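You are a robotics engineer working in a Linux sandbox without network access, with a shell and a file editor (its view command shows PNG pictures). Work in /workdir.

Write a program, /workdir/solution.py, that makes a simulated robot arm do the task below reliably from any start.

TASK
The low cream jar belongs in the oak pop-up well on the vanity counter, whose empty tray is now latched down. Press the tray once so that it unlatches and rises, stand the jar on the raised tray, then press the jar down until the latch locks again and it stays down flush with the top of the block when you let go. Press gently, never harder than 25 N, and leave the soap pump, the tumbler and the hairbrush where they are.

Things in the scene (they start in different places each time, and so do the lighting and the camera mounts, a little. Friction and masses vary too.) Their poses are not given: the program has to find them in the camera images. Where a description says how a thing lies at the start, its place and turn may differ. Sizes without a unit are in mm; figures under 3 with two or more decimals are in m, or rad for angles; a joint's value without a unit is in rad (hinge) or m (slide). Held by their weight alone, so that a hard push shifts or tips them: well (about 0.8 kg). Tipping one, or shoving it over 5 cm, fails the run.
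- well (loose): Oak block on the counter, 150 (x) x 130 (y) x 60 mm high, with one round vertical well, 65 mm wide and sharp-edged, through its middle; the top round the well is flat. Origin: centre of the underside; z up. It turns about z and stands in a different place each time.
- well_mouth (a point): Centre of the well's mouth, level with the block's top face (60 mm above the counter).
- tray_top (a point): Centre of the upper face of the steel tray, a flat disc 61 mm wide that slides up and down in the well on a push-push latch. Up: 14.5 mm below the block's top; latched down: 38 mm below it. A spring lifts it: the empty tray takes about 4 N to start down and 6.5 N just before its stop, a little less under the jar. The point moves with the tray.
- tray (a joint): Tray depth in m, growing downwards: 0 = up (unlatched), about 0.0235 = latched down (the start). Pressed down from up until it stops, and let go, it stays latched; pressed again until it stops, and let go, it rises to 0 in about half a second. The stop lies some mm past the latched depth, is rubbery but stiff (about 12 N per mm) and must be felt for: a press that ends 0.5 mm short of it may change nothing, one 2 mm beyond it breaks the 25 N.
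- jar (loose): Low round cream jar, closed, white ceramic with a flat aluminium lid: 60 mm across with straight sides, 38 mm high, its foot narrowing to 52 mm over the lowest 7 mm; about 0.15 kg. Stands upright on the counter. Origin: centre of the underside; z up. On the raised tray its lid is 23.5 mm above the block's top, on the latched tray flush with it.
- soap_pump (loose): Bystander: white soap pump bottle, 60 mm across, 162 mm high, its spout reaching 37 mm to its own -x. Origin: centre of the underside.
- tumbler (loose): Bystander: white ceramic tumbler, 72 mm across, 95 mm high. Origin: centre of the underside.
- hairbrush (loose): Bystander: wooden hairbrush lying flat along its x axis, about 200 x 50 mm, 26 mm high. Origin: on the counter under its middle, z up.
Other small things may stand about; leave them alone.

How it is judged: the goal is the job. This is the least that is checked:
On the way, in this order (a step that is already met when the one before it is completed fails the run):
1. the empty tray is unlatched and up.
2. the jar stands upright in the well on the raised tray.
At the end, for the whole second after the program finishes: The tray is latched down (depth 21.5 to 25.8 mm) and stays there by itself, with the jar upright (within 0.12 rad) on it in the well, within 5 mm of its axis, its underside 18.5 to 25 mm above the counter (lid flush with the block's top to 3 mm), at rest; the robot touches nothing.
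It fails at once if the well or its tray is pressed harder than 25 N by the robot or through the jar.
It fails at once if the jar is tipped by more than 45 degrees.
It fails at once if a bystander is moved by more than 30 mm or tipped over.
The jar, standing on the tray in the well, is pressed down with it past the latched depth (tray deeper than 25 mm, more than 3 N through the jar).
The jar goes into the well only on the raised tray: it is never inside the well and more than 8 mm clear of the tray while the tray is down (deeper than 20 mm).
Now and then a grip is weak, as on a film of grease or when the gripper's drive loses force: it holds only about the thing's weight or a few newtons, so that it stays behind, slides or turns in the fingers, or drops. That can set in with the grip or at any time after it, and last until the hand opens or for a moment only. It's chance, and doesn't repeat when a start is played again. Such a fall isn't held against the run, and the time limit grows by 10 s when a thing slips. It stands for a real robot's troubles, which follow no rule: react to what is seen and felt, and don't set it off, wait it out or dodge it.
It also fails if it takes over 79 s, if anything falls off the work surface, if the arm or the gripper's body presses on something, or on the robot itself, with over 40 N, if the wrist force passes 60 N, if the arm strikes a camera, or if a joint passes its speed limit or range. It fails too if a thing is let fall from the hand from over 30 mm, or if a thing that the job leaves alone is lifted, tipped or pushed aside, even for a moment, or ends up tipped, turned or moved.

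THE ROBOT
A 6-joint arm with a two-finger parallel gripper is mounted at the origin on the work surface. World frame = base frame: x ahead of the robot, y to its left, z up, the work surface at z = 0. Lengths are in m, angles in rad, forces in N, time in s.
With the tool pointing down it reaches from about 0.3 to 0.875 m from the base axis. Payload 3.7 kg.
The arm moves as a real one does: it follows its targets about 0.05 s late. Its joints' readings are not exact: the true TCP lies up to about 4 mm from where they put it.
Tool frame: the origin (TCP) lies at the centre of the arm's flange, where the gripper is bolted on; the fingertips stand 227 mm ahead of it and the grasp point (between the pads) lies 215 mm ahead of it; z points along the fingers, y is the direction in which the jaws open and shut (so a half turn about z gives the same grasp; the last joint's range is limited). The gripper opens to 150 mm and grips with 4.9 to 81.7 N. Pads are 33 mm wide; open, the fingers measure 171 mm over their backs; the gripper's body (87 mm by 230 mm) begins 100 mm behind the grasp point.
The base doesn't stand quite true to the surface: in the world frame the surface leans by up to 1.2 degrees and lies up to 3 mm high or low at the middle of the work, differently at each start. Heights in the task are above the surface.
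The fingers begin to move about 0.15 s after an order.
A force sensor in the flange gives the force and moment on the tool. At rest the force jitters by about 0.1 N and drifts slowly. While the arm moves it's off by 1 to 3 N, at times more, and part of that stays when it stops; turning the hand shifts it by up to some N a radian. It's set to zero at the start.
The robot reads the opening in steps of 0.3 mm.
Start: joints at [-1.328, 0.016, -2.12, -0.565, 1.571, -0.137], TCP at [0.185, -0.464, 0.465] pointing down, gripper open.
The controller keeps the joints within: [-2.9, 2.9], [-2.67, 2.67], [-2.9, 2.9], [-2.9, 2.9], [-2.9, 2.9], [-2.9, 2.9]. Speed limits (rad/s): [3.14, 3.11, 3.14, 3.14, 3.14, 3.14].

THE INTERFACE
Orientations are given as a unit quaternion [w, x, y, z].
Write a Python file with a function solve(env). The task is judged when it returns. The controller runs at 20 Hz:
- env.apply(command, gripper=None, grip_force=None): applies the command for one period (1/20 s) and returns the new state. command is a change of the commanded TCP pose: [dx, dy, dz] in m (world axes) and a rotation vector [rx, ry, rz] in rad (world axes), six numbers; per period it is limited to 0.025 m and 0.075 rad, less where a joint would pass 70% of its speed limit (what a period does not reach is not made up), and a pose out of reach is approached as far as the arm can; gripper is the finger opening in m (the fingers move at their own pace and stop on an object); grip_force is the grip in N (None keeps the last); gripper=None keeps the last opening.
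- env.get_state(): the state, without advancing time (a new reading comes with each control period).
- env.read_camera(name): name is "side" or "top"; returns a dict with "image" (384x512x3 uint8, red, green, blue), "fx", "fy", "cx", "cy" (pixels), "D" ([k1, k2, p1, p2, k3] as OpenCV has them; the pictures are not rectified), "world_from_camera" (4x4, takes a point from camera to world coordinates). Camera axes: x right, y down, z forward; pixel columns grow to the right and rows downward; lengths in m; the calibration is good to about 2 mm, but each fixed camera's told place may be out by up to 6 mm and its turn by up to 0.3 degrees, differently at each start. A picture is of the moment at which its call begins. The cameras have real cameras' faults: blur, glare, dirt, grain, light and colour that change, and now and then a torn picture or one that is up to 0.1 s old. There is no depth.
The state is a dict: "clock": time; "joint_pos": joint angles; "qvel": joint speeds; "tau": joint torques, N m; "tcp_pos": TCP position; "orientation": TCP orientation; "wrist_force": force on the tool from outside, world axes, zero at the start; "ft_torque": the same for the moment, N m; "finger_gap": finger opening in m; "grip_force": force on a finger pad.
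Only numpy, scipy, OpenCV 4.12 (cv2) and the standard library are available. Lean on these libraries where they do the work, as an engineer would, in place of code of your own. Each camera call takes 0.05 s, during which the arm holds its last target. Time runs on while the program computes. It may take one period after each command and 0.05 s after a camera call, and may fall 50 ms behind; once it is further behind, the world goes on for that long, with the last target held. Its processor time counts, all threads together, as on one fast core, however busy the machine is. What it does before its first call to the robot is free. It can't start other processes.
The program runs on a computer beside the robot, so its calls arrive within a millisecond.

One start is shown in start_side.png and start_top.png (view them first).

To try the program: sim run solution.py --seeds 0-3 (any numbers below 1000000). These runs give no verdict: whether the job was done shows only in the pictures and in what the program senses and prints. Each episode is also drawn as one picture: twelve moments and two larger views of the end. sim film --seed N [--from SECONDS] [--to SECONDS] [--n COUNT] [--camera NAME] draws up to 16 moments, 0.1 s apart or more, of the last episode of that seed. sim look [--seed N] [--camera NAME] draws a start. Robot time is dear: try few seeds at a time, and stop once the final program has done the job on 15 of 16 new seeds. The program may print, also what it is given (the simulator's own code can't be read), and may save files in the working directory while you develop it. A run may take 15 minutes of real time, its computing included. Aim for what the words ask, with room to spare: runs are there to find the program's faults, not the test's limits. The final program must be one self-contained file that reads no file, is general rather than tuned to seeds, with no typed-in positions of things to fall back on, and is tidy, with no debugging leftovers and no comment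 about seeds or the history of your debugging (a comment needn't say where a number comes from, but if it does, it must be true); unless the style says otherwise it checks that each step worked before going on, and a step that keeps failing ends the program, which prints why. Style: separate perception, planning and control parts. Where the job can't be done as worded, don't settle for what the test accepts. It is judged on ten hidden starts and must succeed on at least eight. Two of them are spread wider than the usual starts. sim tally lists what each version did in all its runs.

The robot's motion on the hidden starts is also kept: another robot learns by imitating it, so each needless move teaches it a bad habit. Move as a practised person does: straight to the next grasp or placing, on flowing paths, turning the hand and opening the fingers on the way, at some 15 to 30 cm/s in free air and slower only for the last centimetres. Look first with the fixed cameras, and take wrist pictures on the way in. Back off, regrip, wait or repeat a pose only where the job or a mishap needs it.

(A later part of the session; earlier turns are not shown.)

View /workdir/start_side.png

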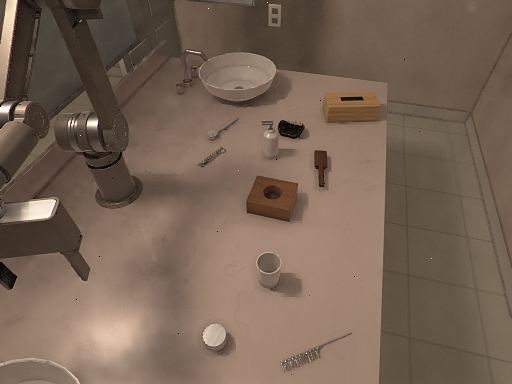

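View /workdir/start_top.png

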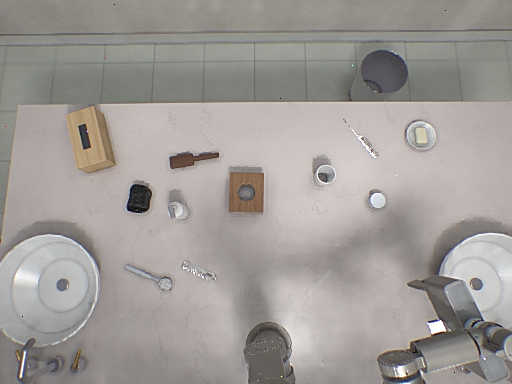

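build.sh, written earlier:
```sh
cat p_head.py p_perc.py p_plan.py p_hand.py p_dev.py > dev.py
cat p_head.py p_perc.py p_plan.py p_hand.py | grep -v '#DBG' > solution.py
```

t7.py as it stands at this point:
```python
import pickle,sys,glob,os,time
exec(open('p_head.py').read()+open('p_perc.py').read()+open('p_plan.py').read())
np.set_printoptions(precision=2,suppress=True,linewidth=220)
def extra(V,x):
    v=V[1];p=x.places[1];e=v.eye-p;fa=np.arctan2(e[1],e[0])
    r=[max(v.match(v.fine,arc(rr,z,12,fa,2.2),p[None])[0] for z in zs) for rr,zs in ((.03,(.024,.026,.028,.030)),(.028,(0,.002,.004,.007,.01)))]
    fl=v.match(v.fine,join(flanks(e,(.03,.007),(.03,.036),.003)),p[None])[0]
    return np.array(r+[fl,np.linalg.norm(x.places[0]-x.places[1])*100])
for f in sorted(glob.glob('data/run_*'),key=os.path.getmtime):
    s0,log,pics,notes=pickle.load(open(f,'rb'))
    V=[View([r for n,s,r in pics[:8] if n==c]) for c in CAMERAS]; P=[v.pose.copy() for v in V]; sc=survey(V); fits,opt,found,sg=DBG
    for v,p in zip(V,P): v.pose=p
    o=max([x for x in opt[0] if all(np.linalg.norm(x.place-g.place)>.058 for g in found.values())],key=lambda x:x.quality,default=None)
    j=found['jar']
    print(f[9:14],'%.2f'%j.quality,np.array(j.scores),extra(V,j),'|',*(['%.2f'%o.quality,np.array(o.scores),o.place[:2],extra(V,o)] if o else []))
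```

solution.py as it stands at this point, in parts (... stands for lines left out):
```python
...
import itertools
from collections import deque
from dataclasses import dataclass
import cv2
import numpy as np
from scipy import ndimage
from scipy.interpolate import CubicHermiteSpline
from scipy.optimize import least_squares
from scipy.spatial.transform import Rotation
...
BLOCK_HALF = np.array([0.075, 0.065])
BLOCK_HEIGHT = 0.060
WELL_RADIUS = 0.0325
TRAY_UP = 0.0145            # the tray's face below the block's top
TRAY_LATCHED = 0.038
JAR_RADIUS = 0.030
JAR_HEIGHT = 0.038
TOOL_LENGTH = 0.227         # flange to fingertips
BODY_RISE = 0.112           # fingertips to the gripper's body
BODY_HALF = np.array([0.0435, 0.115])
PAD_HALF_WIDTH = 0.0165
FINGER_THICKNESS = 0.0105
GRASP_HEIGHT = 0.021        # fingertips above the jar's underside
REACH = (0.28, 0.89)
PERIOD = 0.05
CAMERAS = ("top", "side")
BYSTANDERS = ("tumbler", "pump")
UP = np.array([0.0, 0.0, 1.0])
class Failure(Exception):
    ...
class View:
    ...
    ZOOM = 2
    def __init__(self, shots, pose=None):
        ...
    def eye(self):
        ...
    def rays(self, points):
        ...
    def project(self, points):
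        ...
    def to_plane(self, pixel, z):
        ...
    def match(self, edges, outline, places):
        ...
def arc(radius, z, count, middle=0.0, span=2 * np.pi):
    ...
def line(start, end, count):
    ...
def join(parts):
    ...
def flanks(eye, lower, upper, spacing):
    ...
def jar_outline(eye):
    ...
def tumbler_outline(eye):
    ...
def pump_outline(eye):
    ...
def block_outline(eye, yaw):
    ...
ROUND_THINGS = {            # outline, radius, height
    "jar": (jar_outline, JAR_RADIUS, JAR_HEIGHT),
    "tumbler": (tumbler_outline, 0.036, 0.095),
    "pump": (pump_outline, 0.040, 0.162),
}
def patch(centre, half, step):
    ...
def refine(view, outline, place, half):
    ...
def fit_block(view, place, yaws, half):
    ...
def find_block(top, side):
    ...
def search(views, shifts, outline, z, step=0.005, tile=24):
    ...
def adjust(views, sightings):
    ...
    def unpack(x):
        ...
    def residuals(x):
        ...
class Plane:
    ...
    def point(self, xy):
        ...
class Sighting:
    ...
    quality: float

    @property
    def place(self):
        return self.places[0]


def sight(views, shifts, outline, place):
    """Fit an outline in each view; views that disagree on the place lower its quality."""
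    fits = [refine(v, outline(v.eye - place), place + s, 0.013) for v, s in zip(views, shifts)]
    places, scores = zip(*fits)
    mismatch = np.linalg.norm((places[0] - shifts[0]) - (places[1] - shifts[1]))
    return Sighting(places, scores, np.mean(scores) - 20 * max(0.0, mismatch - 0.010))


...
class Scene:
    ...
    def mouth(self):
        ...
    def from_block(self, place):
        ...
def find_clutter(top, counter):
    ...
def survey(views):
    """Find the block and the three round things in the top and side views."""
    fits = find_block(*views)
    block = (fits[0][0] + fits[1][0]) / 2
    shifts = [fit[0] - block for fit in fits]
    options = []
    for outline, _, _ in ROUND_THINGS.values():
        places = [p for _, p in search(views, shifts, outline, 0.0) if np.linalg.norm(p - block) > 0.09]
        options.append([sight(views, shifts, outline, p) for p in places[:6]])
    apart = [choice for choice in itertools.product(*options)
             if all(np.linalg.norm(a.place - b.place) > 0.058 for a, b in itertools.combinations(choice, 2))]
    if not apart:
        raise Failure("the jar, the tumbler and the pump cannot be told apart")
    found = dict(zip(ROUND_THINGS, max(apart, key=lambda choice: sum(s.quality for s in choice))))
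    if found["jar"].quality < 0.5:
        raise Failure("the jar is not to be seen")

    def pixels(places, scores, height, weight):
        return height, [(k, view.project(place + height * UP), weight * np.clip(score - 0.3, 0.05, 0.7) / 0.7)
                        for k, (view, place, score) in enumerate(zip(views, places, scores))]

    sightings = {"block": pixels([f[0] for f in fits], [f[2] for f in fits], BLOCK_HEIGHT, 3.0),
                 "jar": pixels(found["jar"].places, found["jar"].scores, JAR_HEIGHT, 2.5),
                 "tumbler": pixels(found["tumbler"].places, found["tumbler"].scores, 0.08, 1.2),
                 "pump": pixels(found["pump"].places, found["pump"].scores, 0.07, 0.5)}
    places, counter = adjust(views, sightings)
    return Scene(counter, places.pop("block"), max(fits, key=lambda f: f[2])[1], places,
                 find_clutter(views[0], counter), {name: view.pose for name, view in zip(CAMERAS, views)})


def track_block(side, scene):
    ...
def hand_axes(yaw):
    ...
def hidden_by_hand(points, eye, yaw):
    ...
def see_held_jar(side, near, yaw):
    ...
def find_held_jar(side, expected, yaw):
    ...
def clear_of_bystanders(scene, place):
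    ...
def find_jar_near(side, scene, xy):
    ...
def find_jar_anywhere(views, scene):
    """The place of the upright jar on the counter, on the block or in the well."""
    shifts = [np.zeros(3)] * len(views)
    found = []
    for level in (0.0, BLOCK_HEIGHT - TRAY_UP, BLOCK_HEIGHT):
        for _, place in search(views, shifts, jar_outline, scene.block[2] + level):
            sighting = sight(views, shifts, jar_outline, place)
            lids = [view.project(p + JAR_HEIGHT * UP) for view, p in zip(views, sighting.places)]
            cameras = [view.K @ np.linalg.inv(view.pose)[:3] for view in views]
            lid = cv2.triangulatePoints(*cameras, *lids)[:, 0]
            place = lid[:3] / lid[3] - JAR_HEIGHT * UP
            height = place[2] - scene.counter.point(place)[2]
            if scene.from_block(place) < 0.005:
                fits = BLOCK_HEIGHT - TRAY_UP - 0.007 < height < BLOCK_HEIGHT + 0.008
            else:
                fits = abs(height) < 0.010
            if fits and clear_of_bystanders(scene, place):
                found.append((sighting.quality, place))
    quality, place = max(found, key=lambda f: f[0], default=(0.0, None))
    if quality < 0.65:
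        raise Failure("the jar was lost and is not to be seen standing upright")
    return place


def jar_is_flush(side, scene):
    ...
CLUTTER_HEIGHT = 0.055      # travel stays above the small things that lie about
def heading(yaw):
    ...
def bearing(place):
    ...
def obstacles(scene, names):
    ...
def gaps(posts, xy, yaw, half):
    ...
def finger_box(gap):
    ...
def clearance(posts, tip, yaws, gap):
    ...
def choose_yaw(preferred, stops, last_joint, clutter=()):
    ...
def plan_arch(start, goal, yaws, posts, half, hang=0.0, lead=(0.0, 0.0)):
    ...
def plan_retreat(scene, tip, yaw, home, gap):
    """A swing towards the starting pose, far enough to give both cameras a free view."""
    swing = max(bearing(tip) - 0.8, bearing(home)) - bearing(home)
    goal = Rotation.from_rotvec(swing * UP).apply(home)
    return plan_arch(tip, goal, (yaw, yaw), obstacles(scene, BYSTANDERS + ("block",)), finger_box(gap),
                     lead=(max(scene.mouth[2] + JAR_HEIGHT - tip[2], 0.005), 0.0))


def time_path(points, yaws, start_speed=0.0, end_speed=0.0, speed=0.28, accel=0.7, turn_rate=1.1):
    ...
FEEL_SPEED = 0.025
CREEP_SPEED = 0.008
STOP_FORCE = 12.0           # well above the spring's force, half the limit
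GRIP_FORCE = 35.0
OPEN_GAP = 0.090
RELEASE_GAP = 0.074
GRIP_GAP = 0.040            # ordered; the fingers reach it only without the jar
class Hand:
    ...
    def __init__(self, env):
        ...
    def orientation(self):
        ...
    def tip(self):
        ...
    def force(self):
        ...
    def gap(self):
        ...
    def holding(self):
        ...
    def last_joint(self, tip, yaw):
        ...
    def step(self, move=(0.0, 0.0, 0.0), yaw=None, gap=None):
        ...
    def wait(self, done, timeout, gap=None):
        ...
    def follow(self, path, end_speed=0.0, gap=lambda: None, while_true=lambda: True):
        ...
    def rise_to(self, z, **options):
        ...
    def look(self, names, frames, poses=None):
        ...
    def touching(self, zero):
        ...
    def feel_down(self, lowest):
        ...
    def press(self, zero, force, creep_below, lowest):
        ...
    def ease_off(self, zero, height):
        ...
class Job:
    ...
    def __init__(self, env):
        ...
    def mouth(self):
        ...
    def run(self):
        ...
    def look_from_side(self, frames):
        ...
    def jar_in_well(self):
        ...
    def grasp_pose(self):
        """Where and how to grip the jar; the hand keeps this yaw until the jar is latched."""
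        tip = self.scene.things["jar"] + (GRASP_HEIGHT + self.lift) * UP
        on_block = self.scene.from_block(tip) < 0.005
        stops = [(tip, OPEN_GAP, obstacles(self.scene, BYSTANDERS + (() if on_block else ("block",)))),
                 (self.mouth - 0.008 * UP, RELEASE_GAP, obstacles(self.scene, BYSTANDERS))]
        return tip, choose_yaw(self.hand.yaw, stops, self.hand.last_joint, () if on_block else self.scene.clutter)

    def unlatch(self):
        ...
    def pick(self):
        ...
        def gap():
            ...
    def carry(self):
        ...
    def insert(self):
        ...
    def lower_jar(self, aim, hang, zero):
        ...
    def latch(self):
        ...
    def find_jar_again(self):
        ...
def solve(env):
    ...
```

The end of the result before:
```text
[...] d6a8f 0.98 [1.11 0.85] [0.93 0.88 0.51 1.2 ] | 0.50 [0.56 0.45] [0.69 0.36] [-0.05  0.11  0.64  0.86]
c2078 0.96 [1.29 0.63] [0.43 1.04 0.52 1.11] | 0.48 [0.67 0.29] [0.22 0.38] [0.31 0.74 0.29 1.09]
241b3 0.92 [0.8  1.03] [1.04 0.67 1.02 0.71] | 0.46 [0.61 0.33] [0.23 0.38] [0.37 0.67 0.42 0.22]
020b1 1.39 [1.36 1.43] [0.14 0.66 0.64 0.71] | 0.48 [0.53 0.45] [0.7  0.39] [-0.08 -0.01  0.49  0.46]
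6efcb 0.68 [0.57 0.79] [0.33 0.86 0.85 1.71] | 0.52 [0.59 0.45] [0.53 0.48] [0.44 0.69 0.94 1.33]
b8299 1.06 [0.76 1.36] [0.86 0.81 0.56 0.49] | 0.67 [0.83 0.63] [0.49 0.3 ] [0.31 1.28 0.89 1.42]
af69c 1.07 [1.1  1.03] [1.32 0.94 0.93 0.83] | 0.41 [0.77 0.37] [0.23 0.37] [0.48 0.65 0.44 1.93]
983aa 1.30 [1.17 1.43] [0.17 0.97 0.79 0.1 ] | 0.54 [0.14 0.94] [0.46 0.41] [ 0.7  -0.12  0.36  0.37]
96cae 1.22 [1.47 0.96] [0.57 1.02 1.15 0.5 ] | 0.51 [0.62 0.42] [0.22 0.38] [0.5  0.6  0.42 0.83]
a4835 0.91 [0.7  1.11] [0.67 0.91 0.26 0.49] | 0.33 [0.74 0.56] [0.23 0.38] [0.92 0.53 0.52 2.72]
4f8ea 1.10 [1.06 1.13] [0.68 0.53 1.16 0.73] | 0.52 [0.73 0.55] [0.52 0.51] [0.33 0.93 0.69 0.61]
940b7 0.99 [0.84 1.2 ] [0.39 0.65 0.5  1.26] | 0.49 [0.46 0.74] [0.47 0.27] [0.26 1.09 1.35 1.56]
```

```bash
cd /workdir; python3 - <<'E'
s=open('t7.py').read()
i=s.index('def extra');j=s.index('for f in')
s=s[:i]+'''def extra(V,x):
    r=[]
    for v,p in zip(V,x.places):
        px=v.project(patch(p+JAR_HEIGHT*UP,.014,.0035)).astype(np.float32)
        a=cv2.remap(v.log,px[None],None,cv2.INTER_LINEAR).mean(2); r.append(a.std())
    return np.array(r)
'''+s[j:]
open('t7.py','w').write(s)
E
python3 t7.py
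```

```text
372f4 1.36 [1.34 1.39] [0.01 0.02] | 0.55 [0.81 0.28] [0.24 0.38] [0.13 0.09]
cce1a 0.95 [0.96 0.94] [0.03 0.02] | 0.52 [0.67 0.37] [0.23 0.38] [0.18 0.07]
ee983 1.14 [1.13 1.15] [0.01 0.02] | 0.47 [0.58 0.5 ] [0.77 0.36] [0.04 0.07]
c3081 0.92 [0.85 0.99] [0.02 0.01] | 0.12 [0.65 0.3 ] [0.21 0.78] [0.06 0.24]
ab4a2 0.94 [0.73 1.15] [0.01 0.03] | 0.50 [0.71 0.33] [0.23 0.38] [0.09 0.06]
919aa 1.10 [0.9  1.31] [0.02 0.  ] | 0.60 [0.52 0.67] [0.5  0.23] [0.06 0.03]
2f5b3 0.73 [0.56 0.89] [0.02 0.02] | 0.59 [0.82 0.41] [0.23 0.38] [0.08 0.09]
5b92f 0.95 [1.03 0.87] [0.02 0.01] | 0.47 [0.54 0.4 ] [0.72 0.33] [0.07 0.03]
7a72c 1.00 [0.68 1.32] [0.04 0.04] | 0.39 [0.65 0.22] [0.24 0.38] [0.22 0.07]
9323f 1.11 [1.05 1.17] [0.03 0.01] | 0.42 [0.83 0.53] [0.23 0.38] [0.14 0.13]
53c0a 0.80 [0.71 0.89] [0.01 0.02] | 0.49 [0.59 0.43] [0.55 0.47] [0.02 0.17]
80db2 0.96 [1.13 0.79] [0.01 0.02] | 0.35 [0.73 0.26] [0.23 0.38] [0.18 0.18]
84c57 0.87 [0.6  1.14] [0.06 0.04] | 0.40 [0.57 0.24] [0.23 0.75] [0.06 0.01]
daac6 1.25 [1.51 0.99] [0.02 0.01] | 0.50 [0.33 0.74] [0.5 0.4] [0.01 0.12]
67946 1.13 [1.03 1.22] [0.02 0.02] | 0.54 [0.2  0.89] [0.46 0.43] [0.01 0.24]
a12dd 1.27 [1.26 1.28] [0.05 0.28] | 0.56 [0.61 0.56] [0.67 0.34] [0.04 0.01]
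d6a8f 0.98 [1.11 0.85] [0.01 0.02] | 0.50 [0.56 0.45] [0.69 0.36] [0.02 0.04]
c2078 0.96 [1.29 0.63] [0.02 0.03] | 0.48 [0.67 0.29] [0.22 0.38] [0.08 0.07]
241b3 0.92 [0.8  1.03] [0.04 0.01] | 0.46 [0.61 0.33] [0.23 0.38] [0.08 0.07]
020b1 1.39 [1.36 1.43] [0.03 0.04] | 0.48 [0.53 0.45] [0.7  0.39] [0.03 0.04]
6efcb 0.68 [0.57 0.79] [0.03 0.02] | 0.52 [0.59 0.45] [0.53 0.48] [0.2  0.11]
b8299 1.06 [0.76 1.36] [0.02 0.02] | 0.67 [0.83 0.63] [0.49 0.3 ] [0.02 0.08]
af69c 1.07 [1.1  1.03] [0.01 0.02] | 0.41 [0.77 0.37] [0.23 0.37] [0.07 0.04]
983aa 1.30 [1.17 1.43] [0.01 0.04] | 0.54 [0.14 0.94] [0.46 0.41] [0.01 0.02]
96cae 1.22 [1.47 0.96] [0.02 0.01] | 0.51 [0.62 0.42] [0.22 0.38] [0.08 0.06]
a4835 0.91 [0.7  1.11] [0.01 0.02] | 0.33 [0.74 0.56] [0.23 0.38] [0.1  0.09]
4f8ea 1.10 [1.06 1.13] [0.01 0.02] | 0.52 [0.73 0.55] [0.52 0.51] [0.12 0.09]
940b7 0.99 [0.84 1.2 ] [0.01 0.02] | 0.49 [0.46 0.74] [0.47 0.27] [0.02 0.09]
```

```bash
cd /workdir; python3 - <<'E'
def sub(s,a,b):
    assert a in s,a
    return s.replace(a,b)
s=open('p_perc.py').read()
s=sub(s,'''def sight(views, shifts, outline, place):
    """Fit an outline in each view; views that disagree on the place lower its quality."""''','''def lid_texture(view, place):
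    """The relative spread of brightness over the middle of a lid; a true lid is plain."""
    pixels = view.project(patch(place + JAR_HEIGHT * UP, 0.014, 0.0035)).astype(np.float32)
    return cv2.remap(view.log, pixels[None], None, cv2.INTER_LINEAR).mean(2).std()


def sight(views, shifts, outline, place):
    """Fit an outline in each view; views that disagree on the place lower its quality."""''')
s=sub(s,'''    return Sighting(places, scores, np.mean(scores) - 20 * max(0.0, mismatch - 0.010))''','''    quality = np.mean(scores) - 20 * max(0.0, mismatch - 0.010)
    if outline is jar_outline:
        quality -= 3 * max(0.0, min(map(lid_texture, views, places)) - 0.035)
    return Sighting(places, scores, quality)''')
s=sub(s,'found["jar"].quality < 0.5','found["jar"].quality < 0.45')
s=sub(s,"if quality < 0.65:","if quality < 0.55:")
open('p_perc.py','w').write(s)
p=open('p_plan.py').read()
p=sub(p,"scene.mouth[2] + JAR_HEIGHT - tip[2], 0.005)","scene.mouth[2] + JAR_HEIGHT + 0.01 - tip[2], 0.005)")
open('p_plan.py','w').write(p)
E
sh build.sh; python3 t7.py | awk '{print $1,$2}' | tr '\n' ' '; sed 's/tip = self.scene.things\["jar"\] + (GRASP_HEIGHT + self.lift)/tip = self.scene.things["jar"] + (0.011 + GRASP_HEIGHT + self.lift)/' dev.py > inj_dev.py; sim run inj_dev.py --seeds 40; cat solution.py
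```

```text
372f4 1.36 cce1a 0.95 ee983 1.14 c3081 0.92 ab4a2 0.94 919aa 1.10 2f5b3 0.73 5b92f 0.95 7a72c 1.00 9323f 1.11 53c0a 0.80 80db2 0.96 84c57 0.85 daac6 1.25 67946 1.13 a12dd 1.23 d6a8f 0.98 c2078 0.96 241b3 0.92 020b1 1.39 6efcb 0.68 b8299 1.06 af69c 1.07 983aa 1.30 96cae 1.22 a4835 0.91 4f8ea 1.10 940b7 0.99 seed 40: ran (17.55 s, 0.7 s of it while the program computed)
  peaks (forces smoothed over 0.04 s; joint_speed as a share of its limit): {'wrist_N': 16.15, 'joint_speed': 0.22}
  printed:
    DBG lid seen 33 1.34 [ -0.9 -15.    0. ]
    DBG held [ -4.3893  -2.3243 -12.7119] aim [2.8893 1.7243] lift 0.003504490481860148 10.7083
    DBG placed depth 0.017572103722645713 [ 4.6919  2.0905 16.1398] [-1.2275  0.3554  4.6491] 0.05856 12.0583
    DBG lid 0.08730716616079832 0.08685248270681806 13.3583
    DBG stop 0.05717517805661315 0.057298508495865035 0.06335248270681806 16.344514626285743
    DBG flush 1.2927402257919312 0.10029083490371704
    done: the jar is latched down in the well
    data/run_09d32.pkl end 16.25
seed 40 drawn, picture: /workdir/pics/film_43_40.png
1 run
"""Unlatch the pop-up well's tray, stand the cream jar on it and press it down until it locks.

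Perception matches 3-D outlines of the things against the edges seen by the two fixed cameras.
Planning picks the hand's turn and the height of each move. Control follows smooth paths and
feels for the tray, the rim of the well and the latch's stop with the wrist sensor.
All lengths are in m. Hand positions are those of the point between the fingertips.
"""
import itertools
from collections import deque
from dataclasses import dataclass

import cv2
import numpy as np
from scipy import ndimage
from scipy.interpolate import CubicHermiteSpline
from scipy.optimize import least_squares
from scipy.spatial.transform import Rotation

cv2.setNumThreads(1)

BLOCK_HALF = np.array([0.075, 0.065])
BLOCK_HEIGHT = 0.060
WELL_RADIUS = 0.0325
TRAY_UP = 0.0145            # the tray's face below the block's top
TRAY_LATCHED = 0.038
JAR_RADIUS = 0.030
JAR_HEIGHT = 0.038
TOOL_LENGTH = 0.227         # flange to fingertips
BODY_RISE = 0.112           # fingertips to the gripper's body
BODY_HALF = np.array([0.0435, 0.115])
PAD_HALF_WIDTH = 0.0165
FINGER_THICKNESS = 0.0105
GRASP_HEIGHT = 0.021        # fingertips above the jar's underside
REACH = (0.28, 0.89)
PERIOD = 0.05
CAMERAS = ("top", "side")
BYSTANDERS = ("tumbler", "pump")
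UP = np.array([0.0, 0.0, 1.0])


class Failure(Exception):
    """A step did not work and cannot be put right."""


# ======================================================================== perception

class View:
    """One camera's undistorted picture and its edges."""
    ZOOM = 2

    def __init__(self, shots, pose=None):
        shot = shots[0]
        lens = np.array([[shot["fx"], 0, shot["cx"]], [0, shot["fy"], shot["cy"]], [0, 0, 1]])
        self.K = np.diag([self.ZOOM, self.ZOOM, 1.0]) @ lens
        self.pose = np.array(shot["world_from_camera"] if pose is None else pose, float)
        frames = np.sort(np.array([s["image"] for s in shots], np.float32), axis=0)
        image = (frames[1:-1] if len(frames) > 2 else frames).mean(0)   # drops torn frames
        size = (image.shape[1] * self.ZOOM, image.shape[0] * self.ZOOM)
        maps = cv2.initUndistortRectifyMap(lens, np.array(shot["D"]), None, self.K, size, cv2.CV_32FC1)
        self.log = cv2.remap(np.log(image + 12), *maps, cv2.INTER_CUBIC, borderMode=cv2.BORDER_REPLICATE)
        smooth = cv2.GaussianBlur(self.log, (0, 0), 1.0)
        gx, gy = cv2.Sobel(smooth, -1, 1, 0), cv2.Sobel(smooth, -1, 0, 1)
        add = np.ones((1, 3), np.float32)
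        xx, yy, xy = (cv2.transform(a, add) for a in (gx * gx, gy * gy, gx * gy))
        floor = 4 * float(np.median((xx + yy)[::4, ::4])) + 0.003
        # Edge direction as a doubled angle, so that dark-to-light and light-to-dark count alike.
        tensor = cv2.merge([xx - yy, 2 * xy, xx + yy])
        wide = cv2.GaussianBlur(tensor, (0, 0), 1.2)
        self.coarse = wide[..., :2] / (wide[..., 2:] + floor)
        local = cv2.GaussianBlur(xx + yy, (0, 0), 2.5) + floor
        self.fine = tensor[..., :2] / np.sqrt((tensor[..., 2] + floor) * local)[..., None]

    @property
    def eye(self):
        return self.pose[:3, 3]

    def rays(self, points):
        return (points - self.eye) @ self.pose[:3, :3] @ self.K.T

    def project(self, points):
        rays = self.rays(points)
        return rays[..., :2] / rays[..., 2:]

    def to_plane(self, pixel, z):
        ray = self.pose[:3, :3] @ np.linalg.solve(self.K, [*pixel, 1.0])
        return self.eye + ray * (z - self.eye[2]) / ray[2]

    def match(self, edges, outline, places):
        """How well the outline lies along the edges (-1 to 1) at each of some nearby places."""
        points, tangents = outline
        middle = places.mean(0) + points
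        along = self.project(middle + 1e-3 * tangents) - self.project(middle)
        angle = 2 * np.arctan2(along[:, 1], along[:, 0])
        normals = -np.stack([np.cos(angle), np.sin(angle)], 1).astype(np.float32)
        base = self.rays(places).astype(np.float32)
        offset = (points @ self.pose[:3, :3] @ self.K.T).astype(np.float32)
        u, v, w = (base[:, i, None] + offset[:, i] for i in range(3))
        found = cv2.remap(edges, u / w, v / w, cv2.INTER_LINEAR)
        return found.reshape(len(places), -1) @ normals.ravel() / len(points)


def arc(radius, z, count, middle=0.0, span=2 * np.pi):
    a = middle + span * ((np.arange(count) + 0.5) / count - 0.5)
    return (np.stack([radius * np.cos(a), radius * np.sin(a), np.full(count, z)], 1),
            np.stack([-np.sin(a), np.cos(a), np.zeros(count)], 1))


def line(start, end, count):
    start, end = np.array(start, float), np.array(end, float)
    steps = (np.arange(count)[:, None] + 0.5) / count
    return start + steps * (end - start), np.tile((end - start) / np.linalg.norm(end - start), (count, 1))


def join(parts):
    return tuple(np.vstack(p) for p in zip(*parts))


def flanks(eye, lower, upper, spacing):
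    """The two side outlines of an upright cone between two (radius, z) rings."""
    slant = np.hypot(*eye[:2]) / np.linalg.norm(eye)
    count = int(round((upper[1] - lower[1]) * slant / spacing))
    across = np.array([-eye[1], eye[0]]) / np.hypot(*eye[:2])
    return [line([*(s * lower[0] * across), lower[1]], [*(s * upper[0] * across), upper[1]], count)
            for s in (-1, 1) if count]


def jar_outline(eye):
    """Each outline is that seen from `eye`, which is given relative to the thing's origin."""
    return join([arc(0.0292, JAR_HEIGHT, 32)]
                + flanks(eye, (JAR_RADIUS, 0.007), (JAR_RADIUS, JAR_HEIGHT), 0.006))


def tumbler_outline(eye):
    facing = np.arctan2(eye[1], eye[0])
    return join([arc(0.0315, 0.095, 28), arc(0.030, 0.002, 8, facing, 2.6)]
                + flanks(eye, (0.030, 0.0), (0.036, 0.095), 0.008))


def pump_outline(eye):
    facing = np.arctan2(eye[1], eye[0])
    return join([arc(0.030, 0.100, 22, facing, 5.0), arc(0.030, 0.002, 10, facing, 2.6),
                 arc(0.014, 0.112, 10, facing, 4.5)] + flanks(eye, (0.030, 0.0), (0.030, 0.100), 0.008))


def block_outline(eye, yaw):
    signs = np.array([[1, 1], [-1, 1], [-1, -1], [1, -1]])
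    corners = Rotation.from_rotvec(yaw * UP).apply(np.c_[signs * BLOCK_HALF, np.zeros(4)])
    top = BLOCK_HEIGHT * UP
    parts = [arc(WELL_RADIUS, BLOCK_HEIGHT, 32)]
    for a, b in zip(corners, np.roll(corners, -1, 0)):
        parts.append(line(a + top, b + top, 14))
        outward = (a + b) / np.linalg.norm(a + b)
        if outward @ (eye - a) > 0.3 * np.linalg.norm(eye):
            parts.append(line(a, b, 7))
    return join(parts)


ROUND_THINGS = {            # outline, radius, height
    "jar": (jar_outline, JAR_RADIUS, JAR_HEIGHT),
    "tumbler": (tumbler_outline, 0.036, 0.095),
    "pump": (pump_outline, 0.040, 0.162),
}


def patch(centre, half, step):
    """A level square of places round a centre."""
    ticks = np.arange(-round(half / step), round(half / step) + 1) * step
    return centre + np.stack(np.meshgrid(ticks, ticks, [0.0], indexing="ij"), -1).reshape(-1, 3)


def refine(view, outline, place, half):
    """The best place for an outline near a given one, at the same height, and its match."""
    for extent, step in ((half, 0.0012), (0.0012, 0.0003)):
        places = patch(place, extent, step)
        scores = view.match(view.fine, outline, places)
        place = places[scores.argmax()]
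    return place, float(scores.max())


def fit_block(view, place, yaws, half):
    """The block's best (place, yaw, match) in one view."""
    places = patch(place, half, 0.004)
    scores = np.array([view.match(view.coarse, block_outline(view.eye - place, y), places) for y in yaws])
    turn, index = np.unravel_index(scores.argmax(), scores.shape)
    fits = [(*refine(view, block_outline(view.eye - place, y), places[index], 0.012), y)
            for y in yaws[turn] + np.radians(np.arange(-6, 6.1, 1.0))]
    place, score, yaw = max(fits, key=lambda f: f[1])
    return place, yaw, score


def find_block(top, side):
    """Try the block's outline on each wood-coloured blob; return its fit in both views."""
    red = cv2.GaussianBlur(top.log[::2, ::2, 0] - top.log[::2, ::2, 2], (0, 0), 6)
    red -= cv2.blur(red, (81, 81))
    rows, columns = np.nonzero((red == ndimage.maximum_filter(red, 31)) & (red > 0.02))
    blobs = [top.to_plane((2 * columns[i], 2 * rows[i]), BLOCK_HEIGHT) * [1, 1, 0]
             for i in np.argsort(-red[rows, columns])]
    best = None
    for blob in [b for b in blobs if b[0] > 0 and REACH[0] < np.hypot(*b[:2]) < REACH[1]][:6]:
        above = fit_block(top, blob, np.radians(np.arange(0, 180, 6)), 0.044)
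        aside = fit_block(side, above[0], above[1] + np.array([0, np.pi / 2]), 0.036)
        if best is None or above[2] + aside[2] > best[0][2] + best[1][2]:
            best = above, aside
        if min(above[2], aside[2]) > 0.7:
            break
    if best is None or best[0][2] + best[1][2] < 1.1:
        raise Failure("the oak block is not to be seen")
    return best


def search(views, shifts, outline, z, step=0.005, tile=24):
    """Candidate places [(match, place)] of a round thing, best first, over the arm's whole reach.

    `shifts` are where each view sees things, relative to where they are.
    """
    xs = np.arange(0.1, REACH[1], step)
    ys = np.arange(-REACH[1], REACH[1], step)
    grid = np.stack(np.meshgrid(xs, ys, [z], indexing="ij"), -1)[:, :, 0]
    radius = np.hypot(grid[..., 0], grid[..., 1])
    reachable = (radius > REACH[0]) & (radius < REACH[1])
    total = np.zeros(radius.shape)
    for view, shift in zip(views, shifts):
        scores = np.zeros(radius.shape)
        for i in range(0, len(xs), tile):
            for j in range(0, len(ys), tile):
                cell = np.s_[i:i + tile, j:j + tile]
                places = grid[cell][reachable[cell]] + shift
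                if len(places):
                    scores[cell][reachable[cell]] = view.match(
                        view.coarse, outline(view.eye - places.mean(0)), places)
        total += (0.85 * ndimage.maximum_filter(scores, 3) + 0.15 * scores) / len(views)
    peaks = (total == ndimage.maximum_filter(total, 7)) & (total > 0.1)
    order = np.argsort(-total[peaks])[:12]
    return list(zip(total[peaks][order], grid[peaks][order]))


def adjust(views, sightings):
    """Fit the counter's plane, the cameras' small errors and the things' places to all sightings.

    `sightings` maps each name to its height and its (view index, pixel, weight) list.
    Returns the places and the plane, and corrects the views' poses.
    """
    names = list(sightings)
    spread = np.r_[0.002, 0.010, 0.010, np.tile([0.003] * 6, len(views))]
    told = [view.pose.copy() for view in views]

    def unpack(x):
        plane = Plane(*x[:3])
        for view, pose, error in zip(views, told, x[3:len(spread)].reshape(-1, 6)):
            view.pose[:3, :3] = cv2.Rodrigues(error[:3])[0] @ pose[:3, :3]
            view.pose[:3, 3] = pose[:3, 3] + error[3:]
        return {n: plane.point(xy) for n, xy in zip(names, x[len(spread):].reshape(-1, 2))}, plane

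    def residuals(x):
        places = unpack(x)[0]
        return np.concatenate([x[:len(spread)] / spread] + [
            (views[k].project(places[name] + height * UP) - pixel) * weight
            for name, (height, seen) in sightings.items() for k, pixel, weight in seen])

    guess = [views[seen[0][0]].to_plane(seen[0][1], height)[:2] for height, seen in sightings.values()]
    start = np.r_[np.zeros(len(spread)), np.ravel(guess)]
    return unpack(least_squares(residuals, start, loss="soft_l1", f_scale=2.0, x_scale=0.003, max_nfev=15).x)


@dataclass
class Plane:
    """The counter: its height in the middle of the arm's reach, and its slopes."""
    height: float
    slope_x: float
    slope_y: float

    def point(self, xy):
        return np.array([xy[0], xy[1], self.height + self.slope_x * (xy[0] - np.mean(REACH)) + self.slope_y * xy[1]])


@dataclass
class Sighting:
    """A round thing's place as fitted in each view, and how well it matches."""
    places: list
    scores: list
    quality: float

    @property
    def place(self):
        return self.places[0]


def lid_texture(view, place):
    """The relative spread of brightness over the middle of a lid; a true lid is plain."""
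    pixels = view.project(patch(place + JAR_HEIGHT * UP, 0.014, 0.0035)).astype(np.float32)
    return cv2.remap(view.log, pixels[None], None, cv2.INTER_LINEAR).mean(2).std()


def sight(views, shifts, outline, place):
    """Fit an outline in each view; views that disagree on the place lower its quality."""
    fits = [refine(v, outline(v.eye - place), place + s, 0.013) for v, s in zip(views, shifts)]
    places, scores = zip(*fits)
    mismatch = np.linalg.norm((places[0] - shifts[0]) - (places[1] - shifts[1]))
    quality = np.mean(scores) - 20 * max(0.0, mismatch - 0.010)
    if outline is jar_outline:
        quality -= 3 * max(0.0, min(map(lid_texture, views, places)) - 0.035)
    return Sighting(places, scores, quality)


@dataclass
class Scene:
    counter: Plane
    block: np.ndarray       # centre of the underside
    block_yaw: float
    things: dict            # name of a round thing -> centre of its underside
    clutter: np.ndarray     # points of other, dark things on the counter
    cameras: dict           # name -> corrected pose

    @property
    def mouth(self):
        return self.block + BLOCK_HEIGHT * UP

    def from_block(self, place):
        """How far a place lies outside the block's footprint (negative inside)."""
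        local = Rotation.from_rotvec(-self.block_yaw * UP).apply(place - self.block)[:2]
        return (np.abs(local) - BLOCK_HALF).max()


def find_clutter(top, counter):
    """Where the top view is far darker than the counter round about."""
    light = top.log[::4, ::4].mean(2)
    rows, columns = np.nonzero(light < cv2.blur(light, (41, 41)) - 0.6)
< truncated lines 341-579 >
...)]
    s = np.linspace(0, length[-1], max(int(length[-1] / 0.002), 8))
    ds = s[1]
    poses = np.stack([np.interp(s, length, column) for column in poses.T], 1)
    slope = ndimage.gaussian_filter1d(np.gradient(poses, ds, axis=0), 2, axis=0)
    bend = np.linalg.norm(np.gradient(slope[:, :3], ds, axis=0), axis=1)
    v = np.minimum(speed, np.minimum(np.sqrt(1.5 * accel / (bend + 1e-6)), turn_rate / (np.abs(slope[:, 3]) + 1e-6)))
    v = np.minimum(v, 0.03 + 4.0 * (s[-1] - s))     # the last centimetres are slower
    v[0], v[-1] = start_speed, end_speed
    for i in range(1, len(v)):
        v[i] = min(v[i], np.sqrt(v[i - 1] ** 2 + 2 * accel * ds))
    for i in range(len(v) - 2, -1, -1):
        v[i] = min(v[i], np.sqrt(v[i + 1] ** 2 + 2 * accel * ds))
    time = np.r_[0, np.cumsum(2 * ds / (v[1:] + v[:-1]))]
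    ticks = np.linspace(0, time[-1], int(np.ceil(time[-1] / PERIOD)) + 1)[1:]
    return CubicHermiteSpline(time, poses, np.gradient(poses, ds, axis=0) * v[:, None])(ticks)


# ======================================================================== control

FEEL_SPEED = 0.025
CREEP_SPEED = 0.008
STOP_FORCE = 12.0           # well above the spring's force, half the limit
GRIP_FORCE = 35.0
OPEN_GAP = 0.090
RELEASE_GAP = 0.074
GRIP_GAP = 0.040            # ordered; the fingers reach it only without the jar


class Hand:
    """The downward-pointing hand: its commanded pose, its sensors and its simple moves."""

    def __init__(self, env):
        self.env = env
        self.state = env.get_state()
        self.turn = self.orientation
        self.target = self.state["tcp_pos"] - TOOL_LENGTH * UP
        self.speed = 0.0
        jaws = self.turn.apply([0, 1, 0])
        self.yaw = np.arctan2(jaws[1], jaws[0])
        self.home = self.target
        self.start = self.state["joint_pos"][5], self.yaw
        self.recent = deque([self.force], maxlen=9)

    @property
    def orientation(self):
        return Rotation.from_quat(self.state["orientation"], scalar_first=True)

    @property
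    def tip(self):
        return self.state["tcp_pos"] + self.orientation.apply([0, 0, TOOL_LENGTH])

    @property
    def force(self):
        return np.array(self.state["wrist_force"])

    @property
    def gap(self):
        return self.state["finger_gap"]

    @property
    def holding(self):
        return abs(self.gap - 2 * JAR_RADIUS) < 0.007

    def last_joint(self, tip, yaw):
        """Roughly the last joint's angle at a pose."""
        joint, start_yaw = self.start
        return joint + (bearing(tip) - bearing(self.home)) - (yaw - start_yaw)

    def step(self, move=(0.0, 0.0, 0.0), yaw=None, gap=None):
        """Move the commanded pose for one period."""
        self.yaw = self.yaw if yaw is None else yaw
        jaws = heading(self.yaw)
        turn = Rotation.from_matrix(np.c_[np.cross(jaws, -UP), jaws, -UP])
        self.recent.append(self.force)
        self.state = self.env.apply(np.r_[move, (turn * self.turn.inv()).as_rotvec()], gap, GRIP_FORCE)
        self.target, self.turn = self.target + move, turn
        self.speed = np.linalg.norm(move) / PERIOD

    def wait(self, done, timeout, gap=None):
        for _ in range(round(timeout / PERIOD)):
            self.step(gap=gap)
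            if done():
                return True
        return False

    def follow(self, path, end_speed=0.0, gap=lambda: None, while_true=lambda: True):
        """Run along a (points, yaws) path. Returns False if the condition ended it early."""
        limit = min(np.linalg.norm(self.force) + 12, 20)
        for pose in time_path(*path, min(self.speed, FEEL_SPEED), end_speed):
            move = pose[:3] - self.target
            self.step(move, pose[3], gap())
            if np.linalg.norm(self.force) > limit:
                self.step(-2 * move)
                raise Failure("the hand ran into something")
            if not while_true():
                for share in (0.6, 0.3, 0.0):
                    self.step(share * move)
                return False
        return True

    def rise_to(self, z, **options):
        if z > self.target[2] + 0.001:
            self.follow((np.array([self.target, [*self.target[:2], z]]), [self.yaw] * 2), **options)

    def look(self, names, frames, poses=None):
        shots = [[self.env.read_camera(name) for name in names] for _ in range(frames)]
        return [View(series, poses[name] if poses else None) for name, series in zip(names, zip(*shots))]

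    def touching(self, zero):
        """Whether the shut fingertips bear on something. The pads' reading does not drift."""
        return self.state["grip_force"] > 0.4 or self.force[2] - zero > 3.0

    def feel_down(self, lowest):
        """Lower the shut fingers until they touch: (height or None, the wrist's unloaded reading)."""
        while True:
            self.step(-FEEL_SPEED * PERIOD * UP)
            zero = np.median(self.recent, axis=0)[2]
            if self.touching(zero):
                return self.tip[2] + FEEL_SPEED * PERIOD / 2, zero
            if self.tip[2] < lowest:
                return None, zero

    def press(self, zero, force, creep_below, lowest):
        """Press down until the force is reached, and return the height. Resistance slows the press."""
        while self.force[2] - zero < force:
            if self.tip[2] < lowest:
                raise Failure("the tray's stop was not felt")
            free = self.tip[2] > creep_below and self.force[2] - zero < 9
            self.step(-(FEEL_SPEED if free else CREEP_SPEED) * PERIOD * UP)
        self.step()
        return self.tip[2]

    def ease_off(self, zero, height):
        """Rise slowly to a height, and tell whether what was pressed comes up with the fingers."""
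        felt = []
        while self.tip[2] < height:
            self.step(FEEL_SPEED * PERIOD * UP)
            felt.append(self.touching(zero))
        return sum(felt[-3:]) >= 2


class Job:
    """The task's steps, each checked before the next."""

    def __init__(self, env):
        self.hand = Hand(env)
        self.scene = survey(self.hand.look(CAMERAS, 4))
        self.lift = 0.0         # the arm's heights less the cameras', found by touch
        self.stop = None        # fingertip height with the empty tray on its stop

    @property
    def mouth(self):
        return self.scene.mouth + self.lift * UP

    def run(self):
        self.unlatch()
        for _ in range(4):
            if self.jar_in_well() or (self.pick() and self.carry() and self.insert()):
                if self.latch():
                    return
            self.find_jar_again()
        raise Failure("the jar could not be got into the well")

    def look_from_side(self, frames):
        return self.hand.look(["side"], frames, self.scene.cameras)[0]

    def jar_in_well(self):
        offset = self.scene.things["jar"] - self.scene.mouth
        return np.hypot(*offset[:2]) < 0.005 and abs(offset[2] + TRAY_UP) < 0.005

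    def grasp_pose(self):
        """Where and how to grip the jar; the hand keeps this yaw until the jar is latched."""
        tip = self.scene.things["jar"] + (GRASP_HEIGHT + self.lift) * UP
        on_block = self.scene.from_block(tip) < 0.005
        stops = [(tip, OPEN_GAP, obstacles(self.scene, BYSTANDERS + (() if on_block else ("block",)))),
                 (self.mouth - 0.008 * UP, RELEASE_GAP, obstacles(self.scene, BYSTANDERS))]
        return tip, choose_yaw(self.hand.yaw, stops, self.hand.last_joint, () if on_block else self.scene.clutter)

    def unlatch(self):
        """Press the empty tray to its stop with the shut fingers, and feel it come up."""
        hand, posts = self.hand, obstacles(self.scene, BYSTANDERS)
        tray = self.mouth - TRAY_LATCHED * UP
        yaw = choose_yaw(self.grasp_pose()[1], [(tray - 0.008 * UP, 0.0, posts)], hand.last_joint)
        path = plan_arch(hand.target, tray + 0.012 * UP, (hand.yaw, yaw), posts, finger_box(OPEN_GAP), lead=(0, 0.05))
        hand.follow(path, FEEL_SPEED, gap=lambda: 0.0)
        latched, zero = hand.feel_down(tray[2] - 0.018)
        if latched is None:
            raise Failure("the tray was not felt in the well")
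        self.lift = latched - tray[2]
        for attempt in range(3):
            self.stop = hand.press(zero, STOP_FORCE + 1.5 * attempt, latched, latched - 0.016)
            if hand.ease_off(zero, latched + 0.006):
                return
            touch, zero = hand.feel_down(latched - 0.004)
            if touch is not None and touch > latched + 0.003:
                return
        raise Failure("the tray does not come up")

    def pick(self):
        """Go to the jar, opening on the way, and grip it."""
        hand = self.hand
        tip, yaw = self.grasp_pose()
        sunk = self.mouth[2] + 0.004 - hand.target[2] if self.scene.from_block(hand.target) < 0 else 0.0
        path = plan_arch(hand.target, tip, (hand.yaw, yaw), obstacles(self.scene, BYSTANDERS + ("block", "jar")),
                         finger_box(OPEN_GAP), lead=(max(sunk, 0.0), 0.025))

        def gap():
            if np.linalg.norm(hand.target - tip) < 0.003:
                return GRIP_GAP
            in_well = hand.target[2] < self.mouth[2] and self.scene.from_block(hand.target) < 0
            return None if in_well else OPEN_GAP

        hand.follow(path, gap=gap)
        hand.wait(lambda: hand.gap < 0.05 or (hand.holding and hand.state["grip_force"] > 2), 1.0, gap=GRIP_GAP)
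        hand.step()
        return hand.holding

    def carry(self):
        """Take the jar to just above the well. False if it leaves the fingers on the way."""
        hand = self.hand
        hover = self.mouth + (GRASP_HEIGHT + 0.015) * UP
        path = plan_arch(hand.target, hover, (hand.yaw, hand.yaw), obstacles(self.scene, BYSTANDERS + ("block",)),
                         np.array([JAR_RADIUS, JAR_RADIUS + FINGER_THICKNESS]), GRASP_HEIGHT, lead=(0.01, 0.002))
        return hand.follow(path, while_true=lambda: hand.holding)

    def insert(self):
        """Line the jar up with the well by sight, lower it onto the tray by feel, and let go."""
        hand = self.hand
        hand.step()
        side = self.look_from_side(2)
        track_block(side, self.scene)
        tip = hand.tip
        jar = find_held_jar(side, tip - (GRASP_HEIGHT + self.lift) * UP, hand.yaw)
        aim = (tip + self.scene.mouth - jar)[:2]
        hang = tip[2] - self.lift - jar[2]
        hand.step()
        zero = hand.force
        seated = self.lower_jar(aim, hang, zero)
        for sidestep in (0.006, -0.012, 0.006):
            if seated:
                break
            # The jar stands on the block's top, so its height is known and one view places it.
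            jar = see_held_jar(self.look_from_side(2), np.r_[hand.tip[:2], self.scene.mouth[2]], hand.yaw)
            shift = sidestep * heading(hand.yaw) if jar is None else self.scene.mouth - jar
            aim = (hand.tip + shift)[:2]
            hand.rise_to(hand.tip[2] + 0.004)
            seated = self.lower_jar(aim, hang, zero)
        hand.wait(lambda: hand.gap > RELEASE_GAP - 0.007, 1.0, gap=RELEASE_GAP)
        return seated

    def lower_jar(self, aim, hang, zero):
        """Lower the jar, giving way to the wall of the well. False if it stands on the rim."""
        hand = self.hand
        while hand.holding and hand.tip[2] > self.mouth[2] + 0.002:
            push = hand.force - zero
            depth = self.mouth[2] - (hand.tip[2] - hang)
            if push[2] > 2.5 and depth > TRAY_UP - 0.003:
                break
            if push[2] > 8:
                hand.step(0.0004 * UP)
                return False
            sideways = np.hypot(*push[:2])
            if sideways > 2:
                aim = hand.target[:2] + push[:2] / sideways * min(0.0002 * (sideways - 1), 0.0008)
            remaining = aim - hand.target[:2]
            distance = np.hypot(*remaining)
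            if push[2] > 4 or (distance > 0.002 and depth > -0.006):
                speed = CREEP_SPEED
            else:                   # slowest where the foot passes the rim
                speed = np.interp(depth, [-0.011, -0.004, 0.002, 0.005], [0.04, 0.015, 0.015, FEEL_SPEED])
            hand.step([*(remaining * 0.0015 / max(distance, 0.0015)), -speed * PERIOD])
        return True

    def latch(self):
        """Press the jar down until the latch holds. False if no jar is felt standing on the tray."""
        hand = self.hand
        lid = self.mouth[2] - TRAY_UP + JAR_HEIGHT
        stop = self.stop + JAR_HEIGHT
        if np.hypot(*(hand.target - self.mouth)[:2]) > 0.015:
            posts = obstacles(self.scene, BYSTANDERS)
            yaw = choose_yaw(hand.yaw, [(self.mouth - 0.008 * UP, 0.0, posts)], hand.last_joint)
            hand.follow(plan_arch(hand.target, np.r_[self.mouth[:2], lid + 0.008], (hand.yaw, yaw), posts,
                                  finger_box(OPEN_GAP), lead=(0, 0.02)), FEEL_SPEED, gap=lambda: 0.0)
        hand.rise_to(lid + 0.007, gap=lambda: 0.0 if hand.target[2] > lid - 0.002 else None)
        if not hand.wait(lambda: hand.gap < 0.025, 0.8, gap=0.0):
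            return False
        for attempt in range(3):
            touch, zero = hand.feel_down(lid - 0.006)
            if touch is None:       # no jar at first; after a press, a jar that has stayed down
                hand.rise_to(lid + 0.025)
                return attempt > 0
            creep_below = touch if touch > lid + 0.003 else stop + 0.0035
            reached = hand.press(zero, STOP_FORCE + 1.5 * attempt, creep_below, stop - 0.004)
            if reached > stop + 0.004:
                hand.rise_to(touch + 0.015)
                return False
            if hand.ease_off(zero, self.mouth[2] + 0.006):
                hand.rise_to(lid + 0.006)
                continue
            hand.rise_to(lid + 0.025)
            if jar_is_flush(self.look_from_side(2), self.scene):
                return True
        raise Failure("the tray does not stay latched")

    def find_jar_again(self):
        """After a slip: look for the jar under the hand, or else swing aside and use both cameras."""
        hand, scene = self.hand, self.scene
        hand.wait(lambda: hand.gap > OPEN_GAP - 0.004, 0.8, gap=OPEN_GAP)
        place = None
        if scene.from_block(hand.target) > 0.04 and hand.target[2] > scene.things["jar"][2] + JAR_HEIGHT:
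            place = find_jar_near(self.look_from_side(3), scene, hand.target[:2])
        if place is None:
            hand.follow(plan_retreat(scene, hand.target, hand.yaw, hand.home, OPEN_GAP))
            views = hand.look(CAMERAS, 4, scene.cameras)
            track_block(views[1], scene)
            place = find_jar_anywhere(views, scene)
        scene.things["jar"] = place


def solve(env):
    try:
        Job(env).run()
        print("done: the jar is latched down in the well")
    except Failure as failure:
        print("stopped:", failure)
```

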